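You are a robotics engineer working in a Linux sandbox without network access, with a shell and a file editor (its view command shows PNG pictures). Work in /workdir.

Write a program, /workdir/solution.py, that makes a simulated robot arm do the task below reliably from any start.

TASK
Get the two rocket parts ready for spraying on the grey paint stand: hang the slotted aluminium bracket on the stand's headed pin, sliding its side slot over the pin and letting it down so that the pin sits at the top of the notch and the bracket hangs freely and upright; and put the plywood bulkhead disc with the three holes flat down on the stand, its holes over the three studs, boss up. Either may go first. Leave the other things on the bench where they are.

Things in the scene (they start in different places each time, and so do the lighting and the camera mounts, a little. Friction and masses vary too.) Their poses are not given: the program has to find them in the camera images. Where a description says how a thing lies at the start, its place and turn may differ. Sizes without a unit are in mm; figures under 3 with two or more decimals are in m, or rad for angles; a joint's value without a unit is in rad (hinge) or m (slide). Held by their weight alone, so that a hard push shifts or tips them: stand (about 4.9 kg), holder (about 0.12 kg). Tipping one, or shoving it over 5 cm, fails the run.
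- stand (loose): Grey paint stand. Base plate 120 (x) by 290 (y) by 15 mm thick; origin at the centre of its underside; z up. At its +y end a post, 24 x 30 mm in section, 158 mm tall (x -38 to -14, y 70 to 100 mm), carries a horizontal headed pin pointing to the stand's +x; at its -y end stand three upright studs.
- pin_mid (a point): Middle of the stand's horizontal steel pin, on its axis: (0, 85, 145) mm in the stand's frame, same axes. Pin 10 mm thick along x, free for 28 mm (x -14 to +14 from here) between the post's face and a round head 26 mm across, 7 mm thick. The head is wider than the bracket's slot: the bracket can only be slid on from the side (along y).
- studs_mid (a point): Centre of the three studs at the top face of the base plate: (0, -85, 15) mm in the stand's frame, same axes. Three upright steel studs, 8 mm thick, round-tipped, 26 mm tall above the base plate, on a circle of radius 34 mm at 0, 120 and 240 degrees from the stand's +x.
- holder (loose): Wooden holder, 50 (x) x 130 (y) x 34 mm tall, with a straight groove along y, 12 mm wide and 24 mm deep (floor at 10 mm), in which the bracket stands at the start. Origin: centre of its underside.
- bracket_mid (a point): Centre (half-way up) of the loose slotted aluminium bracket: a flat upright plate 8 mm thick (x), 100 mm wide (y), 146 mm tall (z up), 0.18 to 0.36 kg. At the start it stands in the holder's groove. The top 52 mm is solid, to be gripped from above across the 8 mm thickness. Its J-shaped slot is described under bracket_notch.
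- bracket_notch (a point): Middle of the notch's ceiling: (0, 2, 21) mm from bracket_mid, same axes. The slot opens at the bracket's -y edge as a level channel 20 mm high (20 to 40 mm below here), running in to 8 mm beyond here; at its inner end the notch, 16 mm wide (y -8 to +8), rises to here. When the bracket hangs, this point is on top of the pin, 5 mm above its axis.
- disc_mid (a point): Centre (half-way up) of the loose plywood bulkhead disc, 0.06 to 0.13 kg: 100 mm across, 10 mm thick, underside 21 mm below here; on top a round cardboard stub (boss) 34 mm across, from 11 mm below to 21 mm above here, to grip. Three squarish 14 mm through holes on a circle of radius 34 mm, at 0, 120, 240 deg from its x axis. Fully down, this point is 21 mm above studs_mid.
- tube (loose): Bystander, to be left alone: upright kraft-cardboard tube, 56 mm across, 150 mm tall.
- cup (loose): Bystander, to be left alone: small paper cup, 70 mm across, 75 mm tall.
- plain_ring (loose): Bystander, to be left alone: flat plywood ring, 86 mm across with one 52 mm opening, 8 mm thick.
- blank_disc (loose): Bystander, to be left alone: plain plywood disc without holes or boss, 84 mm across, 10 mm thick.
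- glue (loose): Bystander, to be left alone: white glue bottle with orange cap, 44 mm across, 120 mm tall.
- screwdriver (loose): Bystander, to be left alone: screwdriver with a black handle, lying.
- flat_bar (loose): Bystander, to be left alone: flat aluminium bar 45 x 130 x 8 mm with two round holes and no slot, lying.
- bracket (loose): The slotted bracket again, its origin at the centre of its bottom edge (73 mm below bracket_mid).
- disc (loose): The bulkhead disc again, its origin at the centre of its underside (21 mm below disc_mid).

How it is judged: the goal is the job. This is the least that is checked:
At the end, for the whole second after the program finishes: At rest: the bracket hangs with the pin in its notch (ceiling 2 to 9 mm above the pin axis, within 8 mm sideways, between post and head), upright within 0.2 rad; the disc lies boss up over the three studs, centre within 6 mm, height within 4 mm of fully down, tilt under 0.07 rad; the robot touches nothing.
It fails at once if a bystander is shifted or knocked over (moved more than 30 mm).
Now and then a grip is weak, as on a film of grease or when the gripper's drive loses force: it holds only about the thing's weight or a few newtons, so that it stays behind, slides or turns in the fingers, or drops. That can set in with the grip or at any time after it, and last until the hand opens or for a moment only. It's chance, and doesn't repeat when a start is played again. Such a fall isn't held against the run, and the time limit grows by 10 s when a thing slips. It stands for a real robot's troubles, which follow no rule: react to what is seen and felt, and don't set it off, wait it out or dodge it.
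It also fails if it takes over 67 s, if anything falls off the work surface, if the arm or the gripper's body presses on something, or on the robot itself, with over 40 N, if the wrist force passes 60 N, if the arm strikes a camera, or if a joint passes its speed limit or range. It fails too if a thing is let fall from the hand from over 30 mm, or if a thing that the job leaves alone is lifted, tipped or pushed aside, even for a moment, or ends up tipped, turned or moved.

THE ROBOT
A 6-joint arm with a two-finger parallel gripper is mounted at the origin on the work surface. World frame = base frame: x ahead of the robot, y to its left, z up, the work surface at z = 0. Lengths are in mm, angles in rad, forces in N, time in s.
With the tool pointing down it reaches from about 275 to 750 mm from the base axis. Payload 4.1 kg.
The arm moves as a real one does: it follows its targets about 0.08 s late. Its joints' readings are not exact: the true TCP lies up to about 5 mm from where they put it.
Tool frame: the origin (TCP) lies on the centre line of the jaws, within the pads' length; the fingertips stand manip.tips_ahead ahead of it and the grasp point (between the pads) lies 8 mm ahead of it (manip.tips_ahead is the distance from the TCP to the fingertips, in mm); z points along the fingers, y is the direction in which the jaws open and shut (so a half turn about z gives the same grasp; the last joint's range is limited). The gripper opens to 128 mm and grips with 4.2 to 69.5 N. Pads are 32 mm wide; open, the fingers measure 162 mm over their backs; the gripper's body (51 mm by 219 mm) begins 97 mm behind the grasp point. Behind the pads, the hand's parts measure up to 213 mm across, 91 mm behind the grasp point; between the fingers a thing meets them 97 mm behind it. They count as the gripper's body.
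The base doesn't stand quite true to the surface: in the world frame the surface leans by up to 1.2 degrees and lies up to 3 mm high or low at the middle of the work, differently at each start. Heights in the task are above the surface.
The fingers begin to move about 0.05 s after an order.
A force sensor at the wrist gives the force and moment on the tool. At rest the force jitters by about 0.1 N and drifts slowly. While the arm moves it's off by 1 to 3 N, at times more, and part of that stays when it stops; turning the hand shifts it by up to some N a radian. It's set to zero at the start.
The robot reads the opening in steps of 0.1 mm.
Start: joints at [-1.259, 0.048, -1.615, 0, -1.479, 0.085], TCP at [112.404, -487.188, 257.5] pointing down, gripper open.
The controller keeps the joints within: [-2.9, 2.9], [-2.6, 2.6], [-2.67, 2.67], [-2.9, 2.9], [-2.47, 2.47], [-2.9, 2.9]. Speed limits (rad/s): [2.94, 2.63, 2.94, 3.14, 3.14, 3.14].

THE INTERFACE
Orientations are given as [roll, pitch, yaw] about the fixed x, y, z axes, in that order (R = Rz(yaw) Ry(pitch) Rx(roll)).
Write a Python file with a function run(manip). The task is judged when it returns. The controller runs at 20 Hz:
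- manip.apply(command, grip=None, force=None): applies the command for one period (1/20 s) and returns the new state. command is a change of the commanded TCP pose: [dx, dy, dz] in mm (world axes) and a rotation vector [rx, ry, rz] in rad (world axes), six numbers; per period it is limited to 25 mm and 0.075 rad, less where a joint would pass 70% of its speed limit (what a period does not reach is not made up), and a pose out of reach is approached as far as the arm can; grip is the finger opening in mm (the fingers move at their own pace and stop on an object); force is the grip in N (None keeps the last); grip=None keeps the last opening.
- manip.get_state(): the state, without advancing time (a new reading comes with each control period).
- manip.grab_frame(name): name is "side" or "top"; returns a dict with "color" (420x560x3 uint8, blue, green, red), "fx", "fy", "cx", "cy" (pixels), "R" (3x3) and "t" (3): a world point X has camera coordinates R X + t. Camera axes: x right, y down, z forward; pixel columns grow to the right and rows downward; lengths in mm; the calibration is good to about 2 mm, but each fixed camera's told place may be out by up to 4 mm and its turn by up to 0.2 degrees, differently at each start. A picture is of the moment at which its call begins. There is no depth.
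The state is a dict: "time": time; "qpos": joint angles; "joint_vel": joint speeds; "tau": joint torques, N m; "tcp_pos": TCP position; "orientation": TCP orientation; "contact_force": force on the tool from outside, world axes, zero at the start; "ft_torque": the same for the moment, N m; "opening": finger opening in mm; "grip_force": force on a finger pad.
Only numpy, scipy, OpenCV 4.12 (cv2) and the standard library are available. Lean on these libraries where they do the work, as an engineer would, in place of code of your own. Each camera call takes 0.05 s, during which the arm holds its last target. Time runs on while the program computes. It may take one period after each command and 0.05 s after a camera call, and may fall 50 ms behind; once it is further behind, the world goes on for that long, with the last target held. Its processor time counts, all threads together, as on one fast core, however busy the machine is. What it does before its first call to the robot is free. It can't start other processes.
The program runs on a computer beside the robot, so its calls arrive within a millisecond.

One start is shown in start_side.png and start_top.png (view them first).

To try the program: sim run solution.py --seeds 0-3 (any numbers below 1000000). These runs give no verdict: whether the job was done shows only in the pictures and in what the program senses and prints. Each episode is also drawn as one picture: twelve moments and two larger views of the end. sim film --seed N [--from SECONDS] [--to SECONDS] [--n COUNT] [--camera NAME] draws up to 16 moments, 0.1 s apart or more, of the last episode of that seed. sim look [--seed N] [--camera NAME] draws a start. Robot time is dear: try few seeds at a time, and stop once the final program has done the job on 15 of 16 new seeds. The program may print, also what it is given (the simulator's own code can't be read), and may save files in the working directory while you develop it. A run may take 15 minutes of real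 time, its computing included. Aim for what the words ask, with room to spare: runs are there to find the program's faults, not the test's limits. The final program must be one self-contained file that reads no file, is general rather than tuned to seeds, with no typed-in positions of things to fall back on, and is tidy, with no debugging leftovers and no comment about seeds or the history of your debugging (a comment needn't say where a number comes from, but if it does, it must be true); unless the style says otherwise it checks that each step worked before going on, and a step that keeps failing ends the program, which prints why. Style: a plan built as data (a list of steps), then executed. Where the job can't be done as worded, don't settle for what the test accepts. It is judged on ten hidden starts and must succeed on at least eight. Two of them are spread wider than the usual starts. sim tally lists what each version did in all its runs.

View /workdir/start_side.png

View /workdir/start_top.png

```bash
cd /workdir; ls -la; sim --help; nproc; python3 -c "import scipy,numpy,cv2;print(scipy.__version__,numpy.__version__,cv2.__version__)"; pip list 2>/dev/null
```

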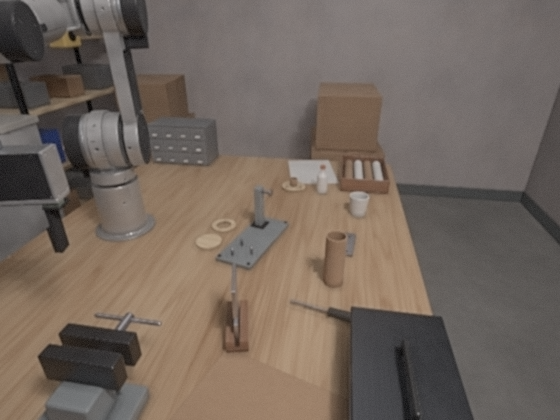

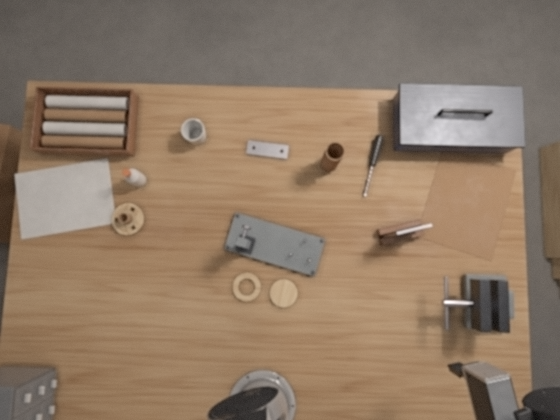

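```text
total 576
drwxr-xr-x  3 agent agent   4096 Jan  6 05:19 .
drwxr-xr-x 23 root  root    4096 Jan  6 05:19 ..
drwxr-xr-x  2 agent agent   4096 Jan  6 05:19 pics
-rw-r--r--  1 agent agent 299162 Jan  1  1970 start_side.png
-rw-r--r--  1 agent agent 271053 Jan  1  1970 start_top.png
usage: sim [-h] {run,look,film,tally} ...

positional arguments:
  {run,look,film,tally}

options:
  -h, --help            show this help message and exit
4
1.16.1 2.3.5 4.12.0
```

```bash
cd /workdir; for c in run look film tally; do sim $c --help; done; sim look --seed 1; ls pics
```

```text
usage: sim run [-h] [--seeds SEEDS] [--film] program

positional arguments:
  program

options:
  -h, --help     show this help message and exit
  --seeds SEEDS
  --film
usage: sim look [-h] [--seed SEED] [--camera CAMERA]

options:
  -h, --help       show this help message and exit
  --seed SEED
  --camera CAMERA
usage: sim film [-h] [--seed SEED] [--from START] [--to STOP] [--n N]
                [--camera CAMERA]

options:
  -h, --help       show this help message and exit
  --seed SEED
  --from START
  --to STOP
  --n N
  --camera CAMERA
usage: sim tally [-h] [program]

positional arguments:
  program

options:
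  -h, --help  show this help message and exit
picture: /workdir/pics/look_1.png
look_1.png
```

View /workdir/pics/look_1.png

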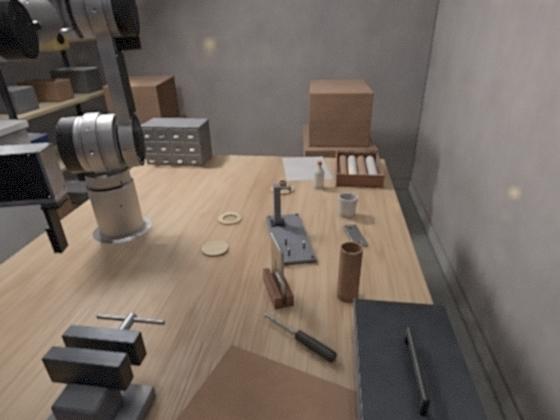

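```bash
cd /workdir; mkdir -p data; cat > cap.py <<'E'
import numpy as np, pickle, os, time
def run(manip):
    s=manip.get_state()
    fr={n:[manip.grab_frame(n) for _ in range(4)] for n in ("top","side")}
    k=len(os.listdir('/workdir/data'))
    key=int(abs(fr['top'][0]['t'][0])*1000)
    pickle.dump((s,fr),open(f'/workdir/data/c{key}.pkl','wb'))
    print(key, manip.tips_ahead,[a for a in dir(manip) if a[0]!='_'])
    print(s)
    for n in fr:
        f=fr[n][0]; print(n,{k:v for k,v in f.items() if k!='color'}, -np.array(f['R']).T@f['t'])
E
time sim run cap.py --seeds 0-1; ls data pics
```

```text
seed 0: ran (1.7 s)
  peaks (forces smoothed over 0.04 s; joint_speed as a share of its limit): {'wrist_N': 0.03, 'joint_speed': 0.0}
  printed:
    29248 19.0 ['PlanningError', 'apply', 'get_state', 'grab_frame', 'tips_ahead']
    {'time': 0.0, 'qpos': array([-1.25910714e+00,  4.81821840e-02, -1.61449068e+00,  8.61550871e-05,
           -1.47894790e+00,  8.48735209e-02]), 'joint_vel': array([ 4.84708098e-04, -1.36085200e-04, -8.63248316e-04, -2.58688616e-04,
           -4.53838441e-04, -8.54721124e-05]), 'tau': array([-1.29118566e-01, -3.59975137e+01,  3.22514503e+01, -1.45950018e+00,
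            7.59339926e-02,  2.52502649e-02]), 'tcp_pos': array([ 112.42717575, -487.16549543,  257.50837422]), 'orientation': array([-3.14150955e+00,  3.52894219e-05, -1.34398856e+00]), 'contact_force': array([0., 0., 0.]), 'ft_torque': array([-8.97813769e-05, -1.26325266e-03,  7.64154669e-04]), 'grip_force': 0.0, 'opening': 128.54399999999998}
    top {'fx': 409.2735860415276, 'fy': 409.2735860415276, 'cx': 276.83082053504484, 'cy': 211.09865743976803, 'R': array([[-0.00591855, -0.99994248, -0.00894513],
           [-0.99344119,  0.00690109, -0.1141358 ],
           [ 0.11419096,  0.00821094, -0.99342489]]), 't': array([ -29.24813251,  567.46153813, 1187.00754487])} [ 428.02102595  -42.90900591 1243.70888098]
    side {'fx': 364.8685447665305, 'fy': 364.8685447665305, 'cx': 277.5382220296767, 'cy': 209.7214335315877, 'R': array([[ 0.9881338 ,  0.15317172,  0.01140218],
           [ 0.07754453, -0.43341489, -0.89785209],
           [-0.13258367,  0.88808218, -0.44014954]]), 't': array([-551.40684578,   43.23699933, 1290.55939209])} [  712.61805377 -1042.92330329   613.14678921]
seed 1: ran (1.7 s)
  peaks (forces smoothed over 0.04 s; joint_speed as a share of its limit): {'wrist_N': 0.02, 'joint_speed': 0.0}
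  printed:
    8579 19.0 ['PlanningError', 'apply', 'get_state', 'grab_frame', 'tips_ahead']
    {'time': 0.0, 'qpos': array([-1.25910640e+00,  4.81926797e-02, -1.61560780e+00,  6.41240613e-05,
           -1.47894125e+00,  8.49061026e-02]), 'joint_vel': array([-0.00015895,  0.00016749, -0.00088515, -0.00047749,  0.00146134,
            0.00105811]), 'tau': array([  0.56537532, -36.3722487 ,  30.36065034,  -1.36097179,
             0.11141133,   0.05873664]), 'tcp_pos': array([ 112.27490657, -486.71884814,  256.96781216]), 'orientation': array([ 3.14155882e+00,  1.15035106e-03, -1.34401844e+00]), 'contact_force': array([0., 0., 0.]), 'ft_torque': array([0.01464182, 0.00976065, 0.0055172 ]), 'grip_force': 0.0, 'opening': 128.54399999999998}
    top {'fx': 409.2735860415276, 'fy': 409.2735860415276, 'cx': 276.83082053504484, 'cy': 211.09865743976803, 'R': array([[-2.01368998e-02, -9.99797139e-01, -4.31713777e-04],
           [-9.94039723e-01,  2.00672097e-02, -1.07155666e-01],
           [ 1.07142591e-01, -1.72864226e-03, -9.94242162e-01]]), 't': array([  -8.57910823,  566.92701915, 1212.03640012])} [ 433.51449966  -17.85883391 1265.80342944]
    side {'fx': 364.8685447665305, 'fy': 364.8685447665305, 'cx': 277.5382220296767, 'cy': 209.7214335315877, 'R': array([[ 0.98957025,  0.13805484, -0.04112892],
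           [ 0.02755703, -0.46166822, -0.88662454],
           [-0.14139073,  0.87624387, -0.46065751]]), 't': array([-547.89275871,   71.17262948, 1288.79412717])} [  722.44060195 -1020.80056448   634.26185812]
2 run
data:
c29248.pkl
c8579.pkl

pics:
look_1.png

real	0m2.897s
user	0m0.024s
sys	0m0.004s
```

```bash
cd /workdir; rm data/*; cat > cap.py <<'E'
import numpy as np, pickle, os, time
def run(manip):
    s=manip.get_state()
    fr={n:[manip.grab_frame(n) for _ in range(4)] for n in ("top","side")}
    key=int(abs(fr['top'][0]['t'][0])*1000)
    pickle.dump((s,fr),open(f'/workdir/data/c{key}.pkl','wb'))
    print('KEY',key)
E
sim run cap.py --seeds 0-23 > cap.log; python3 - <<'E'
import re,os
t=open('/workdir/cap.log').read()
for s,k in re.findall(r'seed (\d+):.*?KEY (\d+)',t,re.S): os.rename(f'/workdir/data/c{k}.pkl',f'/workdir/data/s{s}.pkl')
import pickle,cv2,numpy as np
os.chdir('/workdir')
for n in('top','side'):
  for b in (0,12):
    ims=[np.mean([f['color'] for f in pickle.load(open(f'data/s{i}.pkl','rb'))[1][n]],0).astype('u1') for i in range(b,b+12)]
    cv2.imwrite(f'pics/m_{n}{b}.png',np.vstack([np.hstack(ims[i:i+3]) for i in range(0,12,3)]))
f=pickle.load(open(f'data/s0.pkl','rb'))[1]['top']
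print(np.std(f[0]['color'].astype(float)-f[1]['color'])/1.414)
E
```

View /workdir/pics/m_top0.png

View /workdir/pics/m_side0.png

View /workdir/pics/m_top12.png

```text
1.3797277311709653
```

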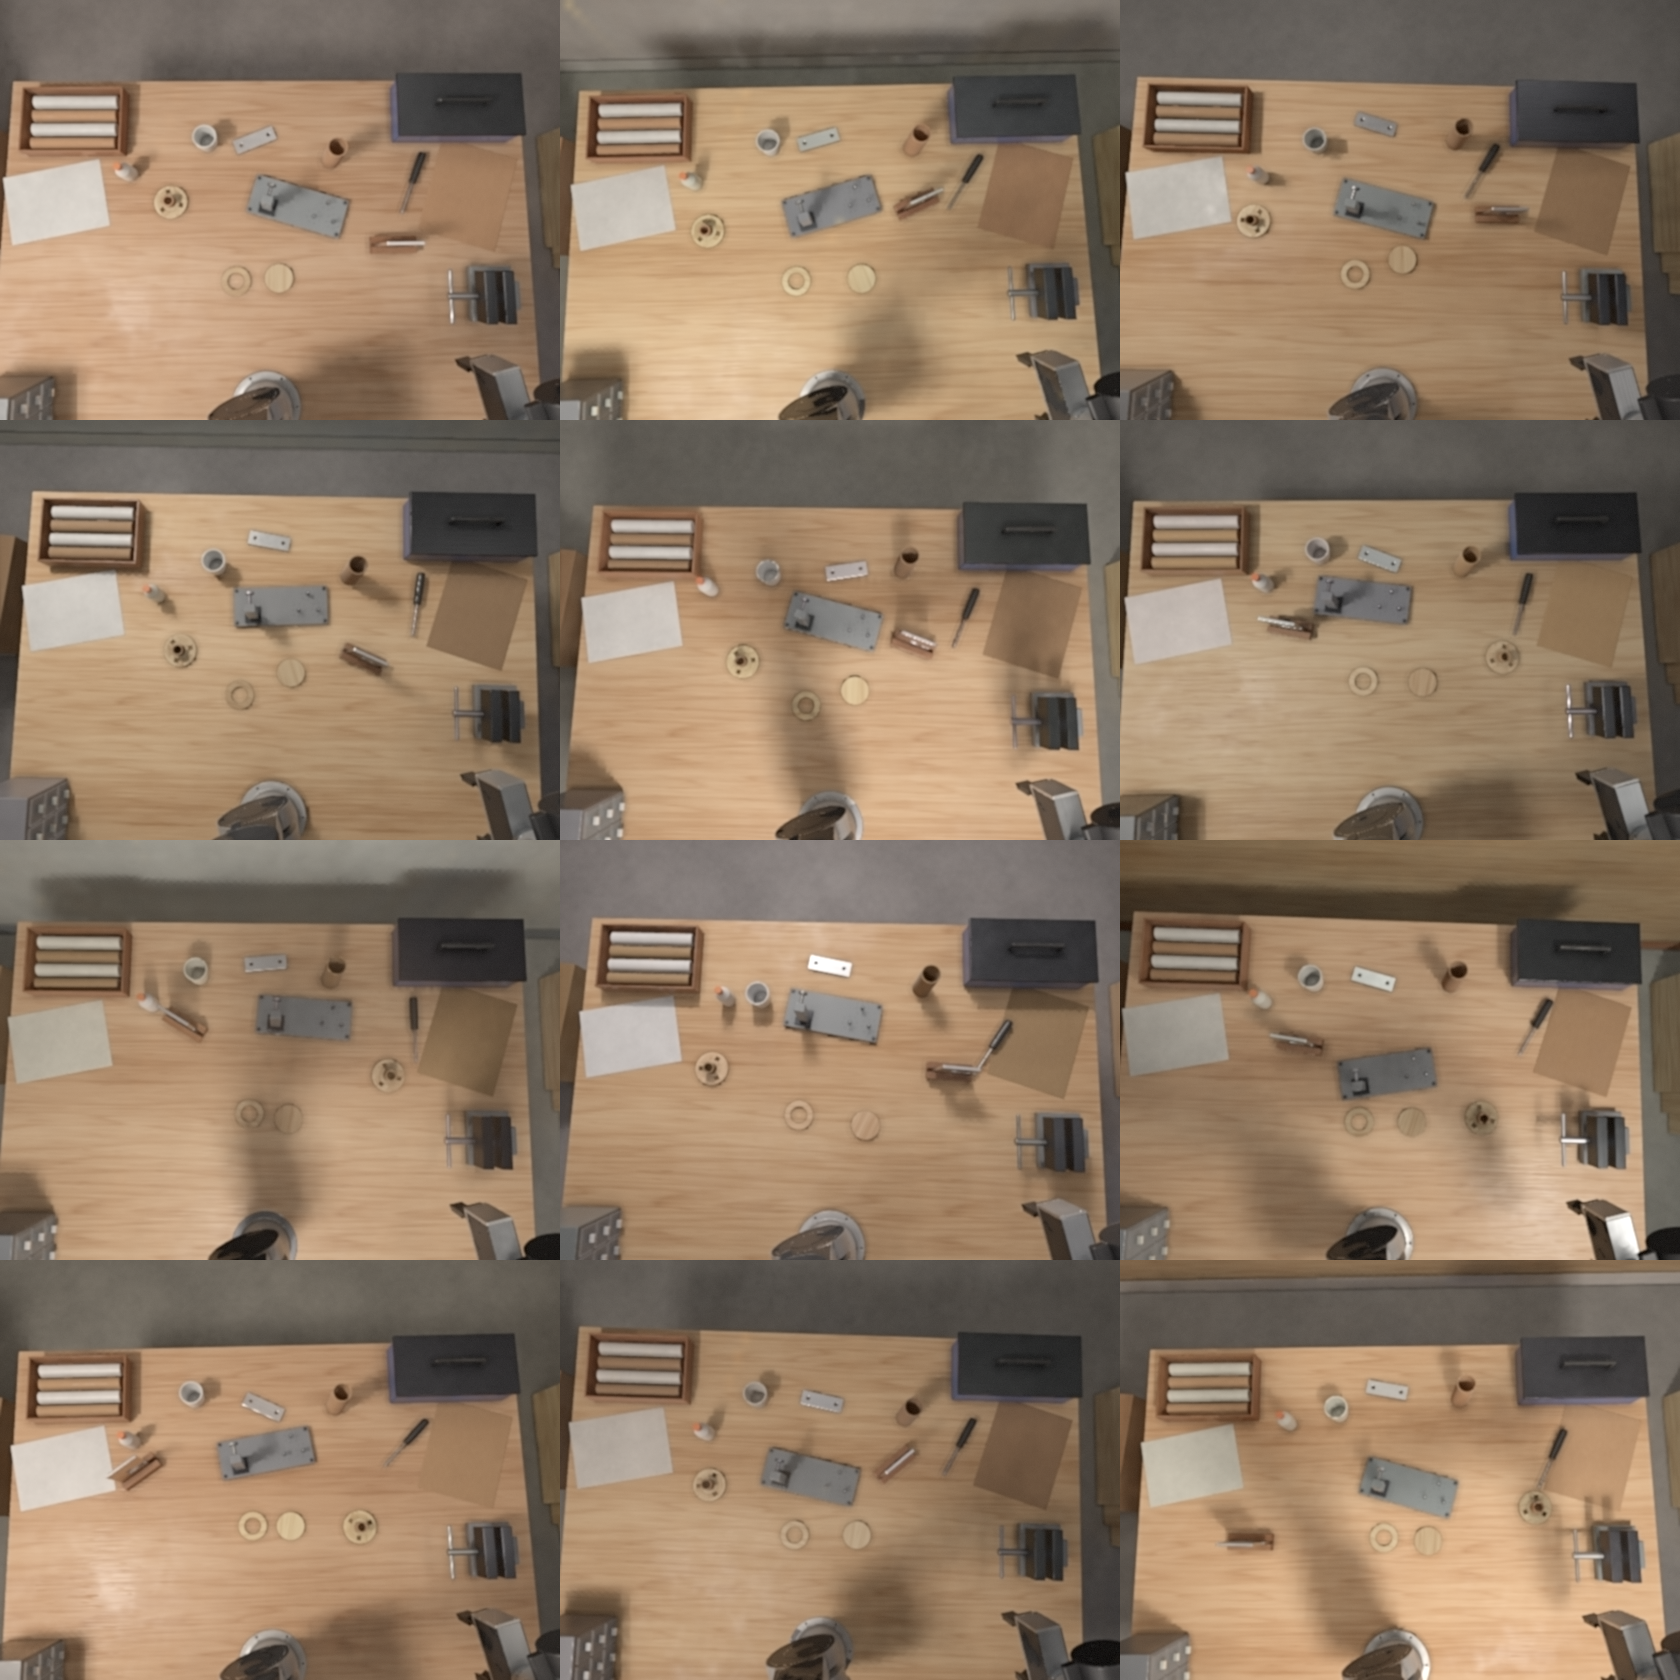

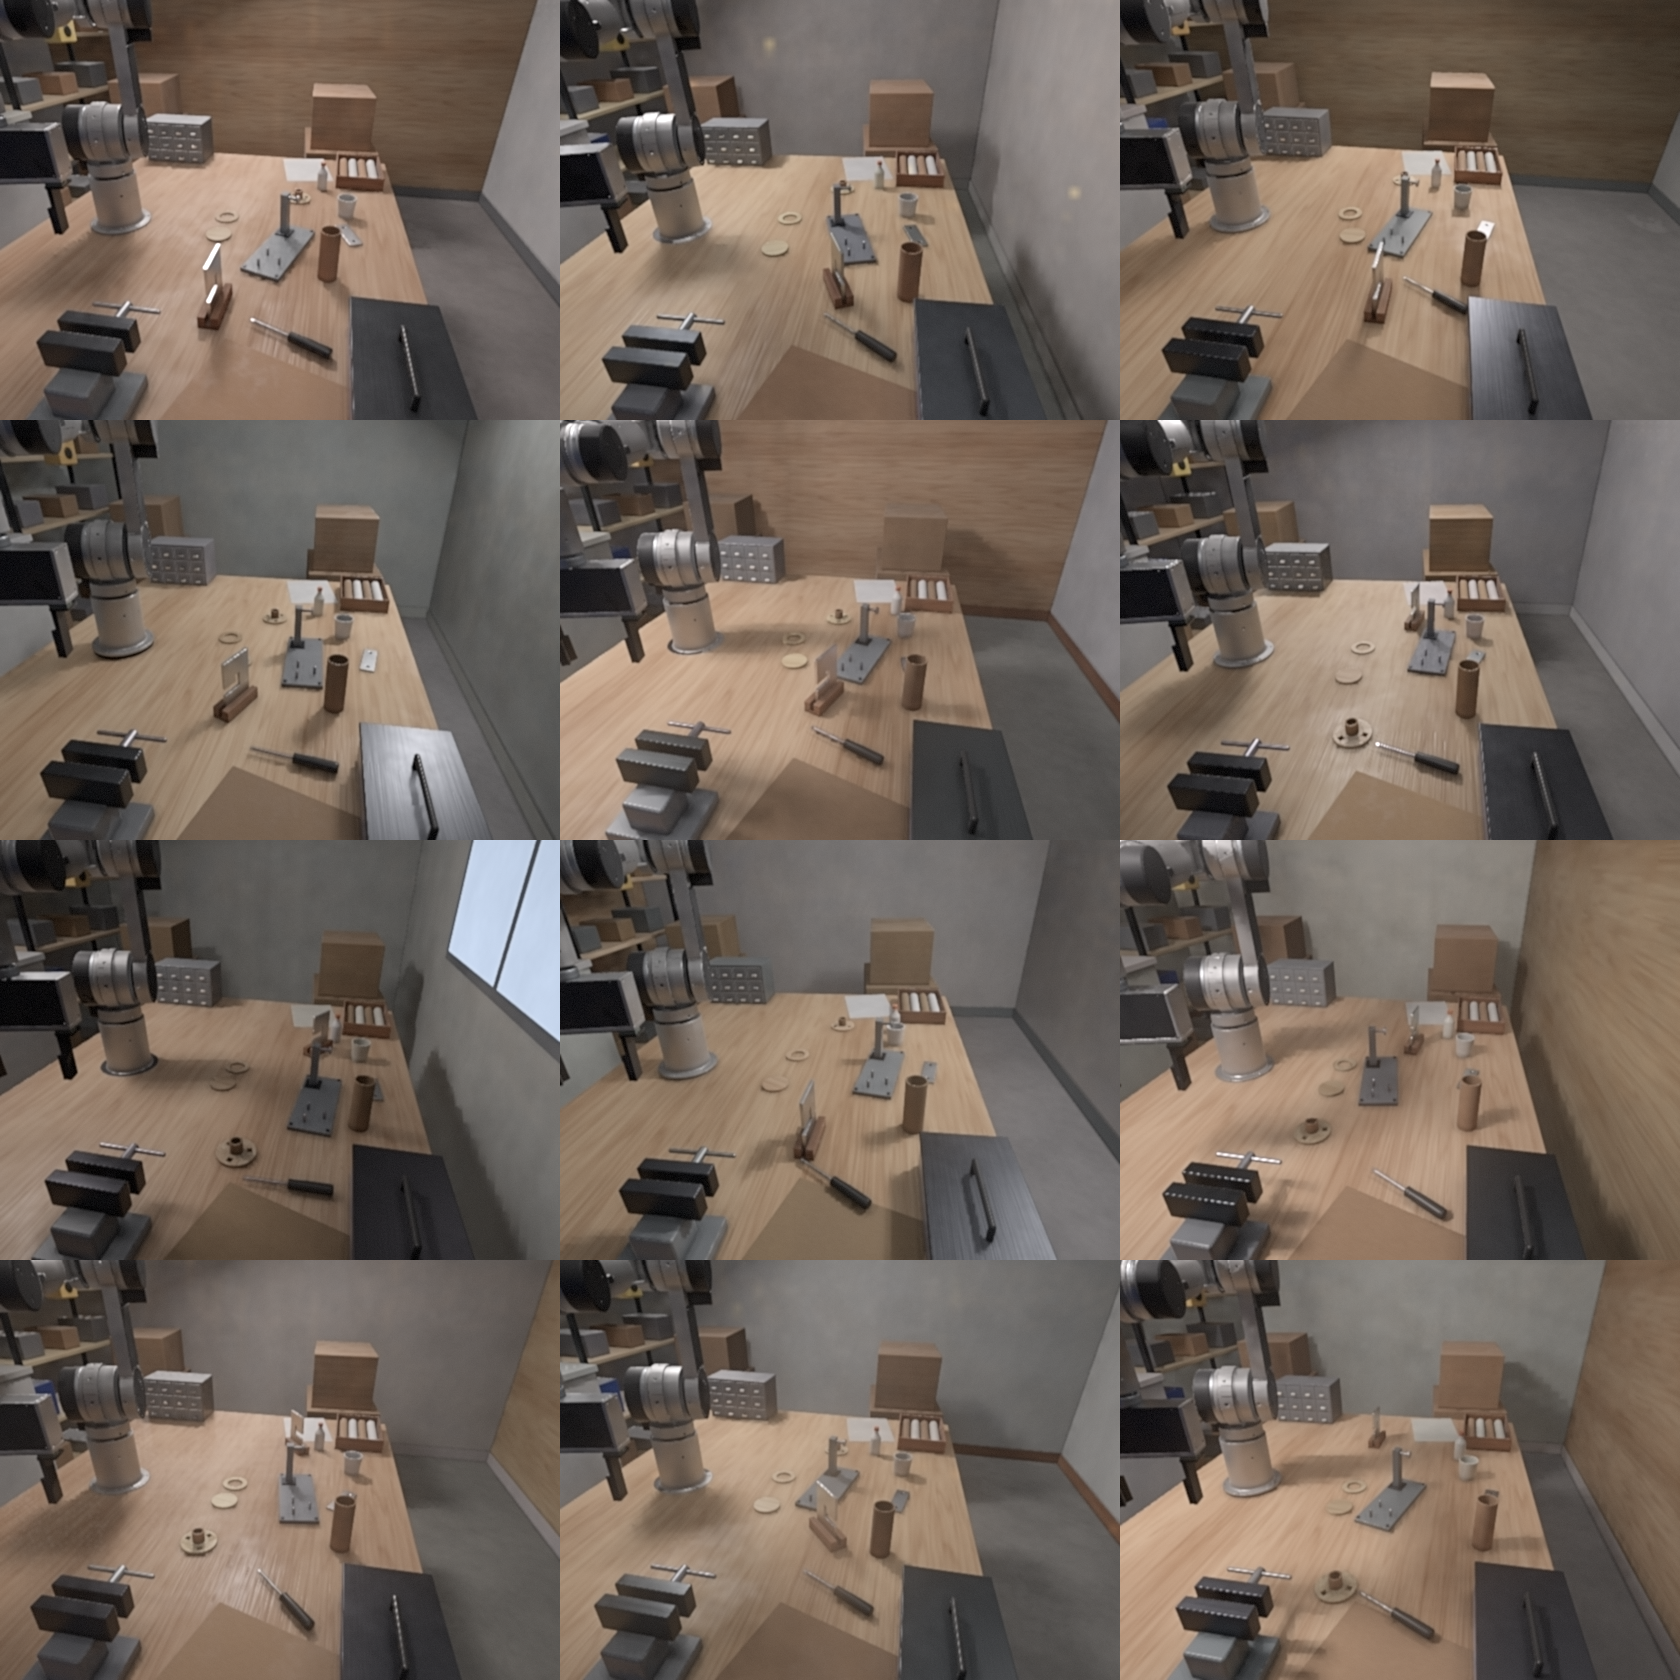

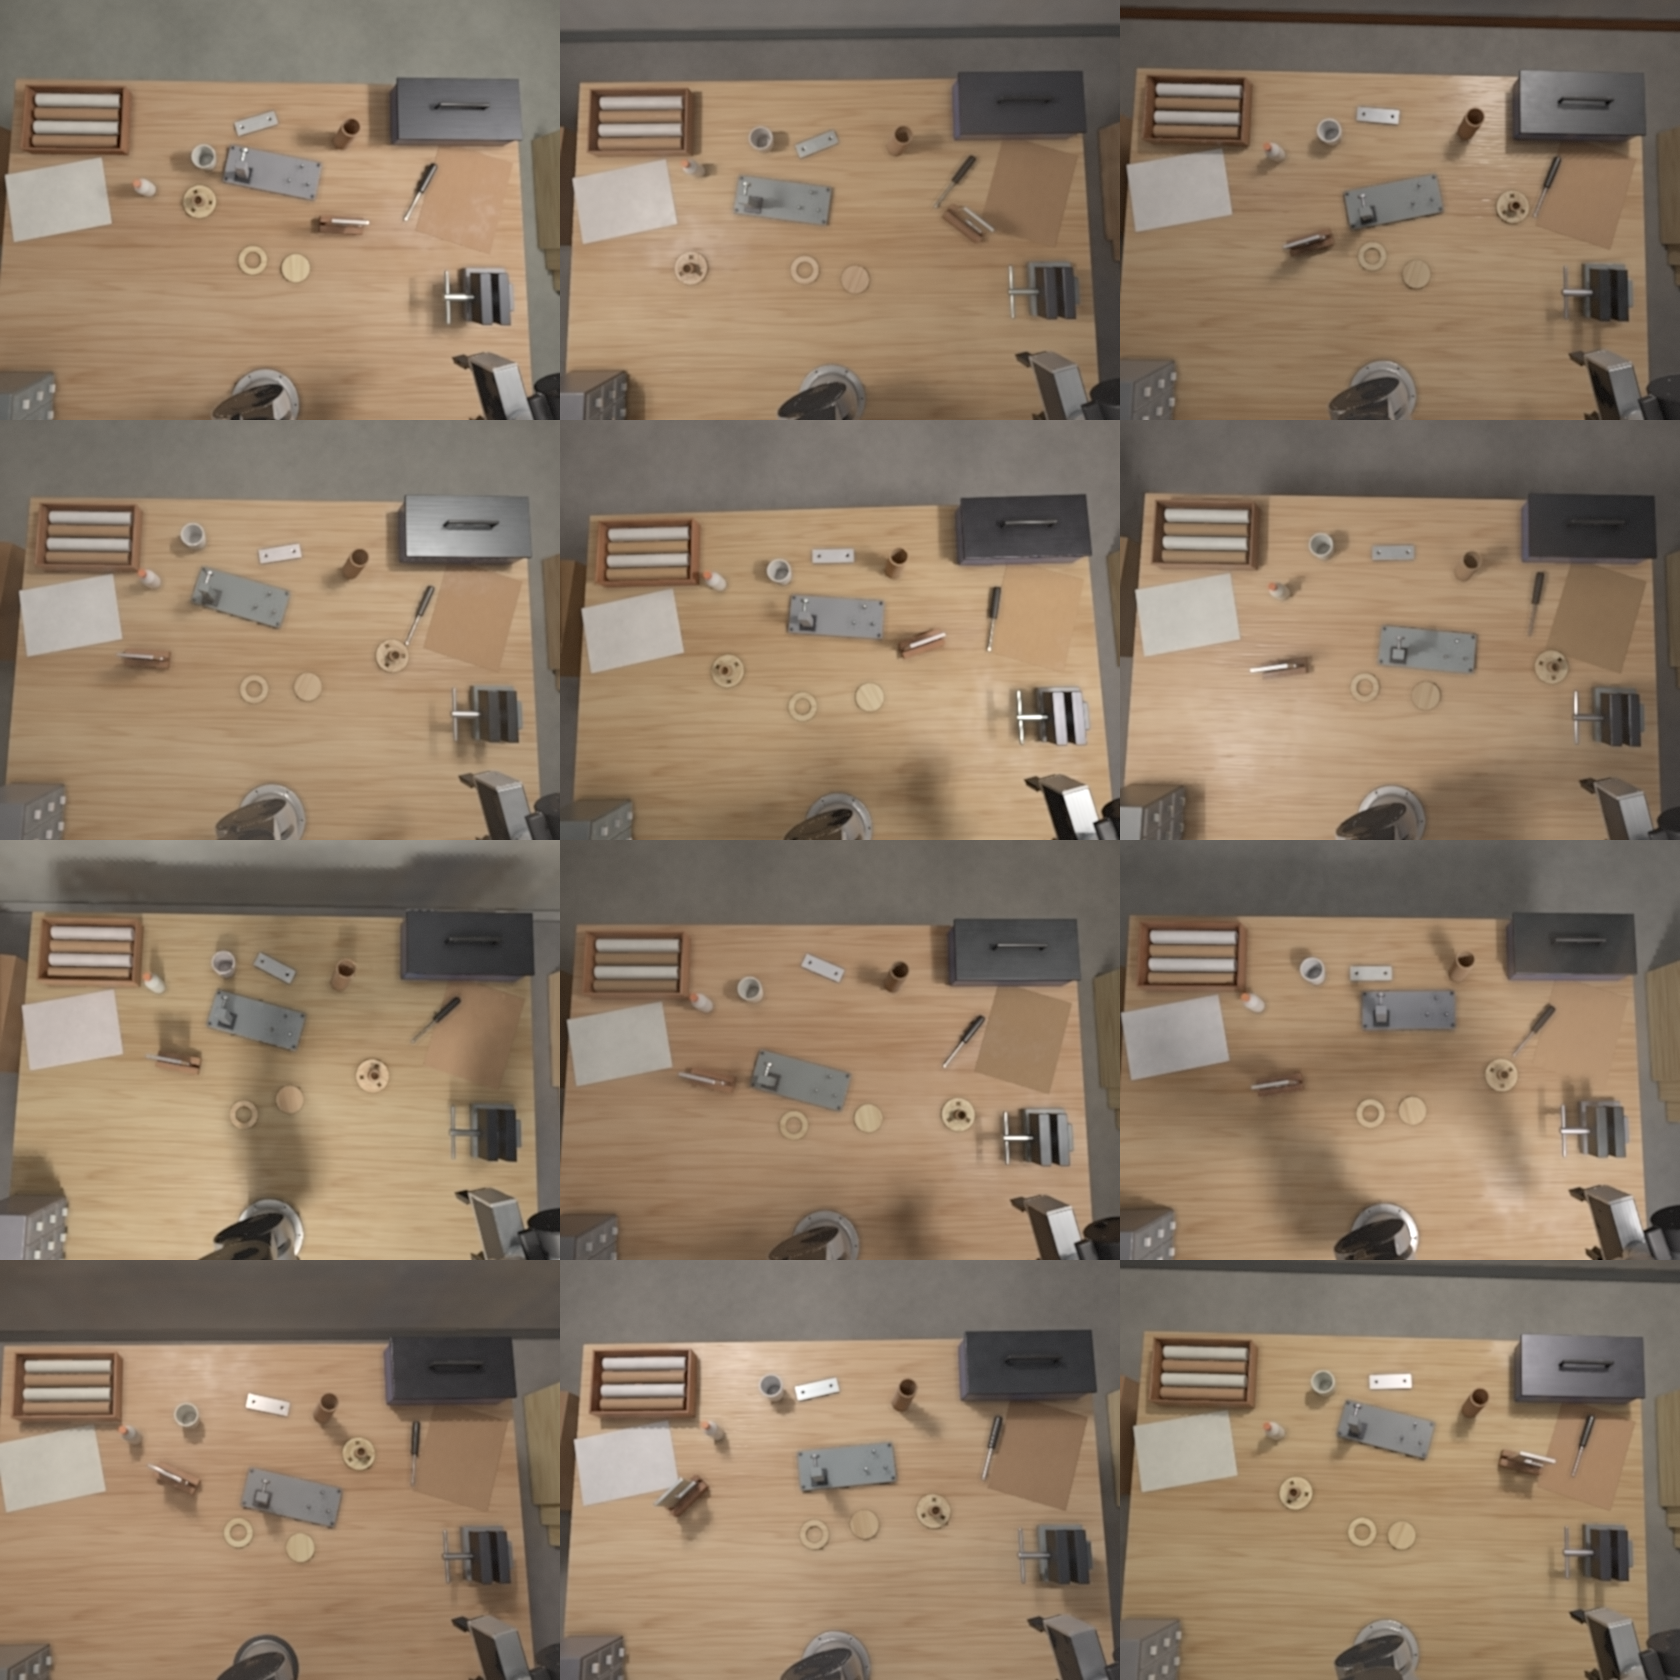

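```bash
cd /workdir; cat > util.py <<'E'
import pickle,cv2,numpy as np
def load(i):
    s,fr=pickle.load(open(f'/workdir/data/s{i}.pkl','rb'))
    out={}
    for n in fr:
        f=dict(fr[n][0]); f['color']=np.mean([g['color'] for g in fr[n]],0).astype('f4'); out[n]=f
    return out
def crop(im,c,r=40,k=6):
    M=np.array([[k,0,k*(r-c[0])],[0,k,k*(r-c[1])]],float)
    return np.clip(cv2.warpAffine(im,M,(2*r*k,2*r*k),flags=cv2.INTER_CUBIC)*1.25,0,255).astype('u1')
E
python3 - <<'E'
from util import *
rows=[]
for i,cs in [(0,[(298,205),(397,243),(171,201),(277,238),(214,287)]),(3,[(281,186),(365,238),(180,230),(302,228),(235,263)]),(9,[(266,192),(137,210),(360,266),(298,222),(198,280)]),(13,[(223,200),(408,223),(131,268),(265,228),(270,280)])]:
    f=load(i)
    rows.append(np.hstack([crop(f['top']['color'],cs[0],56,4)]+[crop(f['top']['color'],c,32,7) for c in cs[1:3]]+[crop(f['side']['color'],c,56,4) for c in cs[3:]]))
cv2.imwrite('pics/z.png',np.vstack(rows))
E
```

View /workdir/pics/z.png

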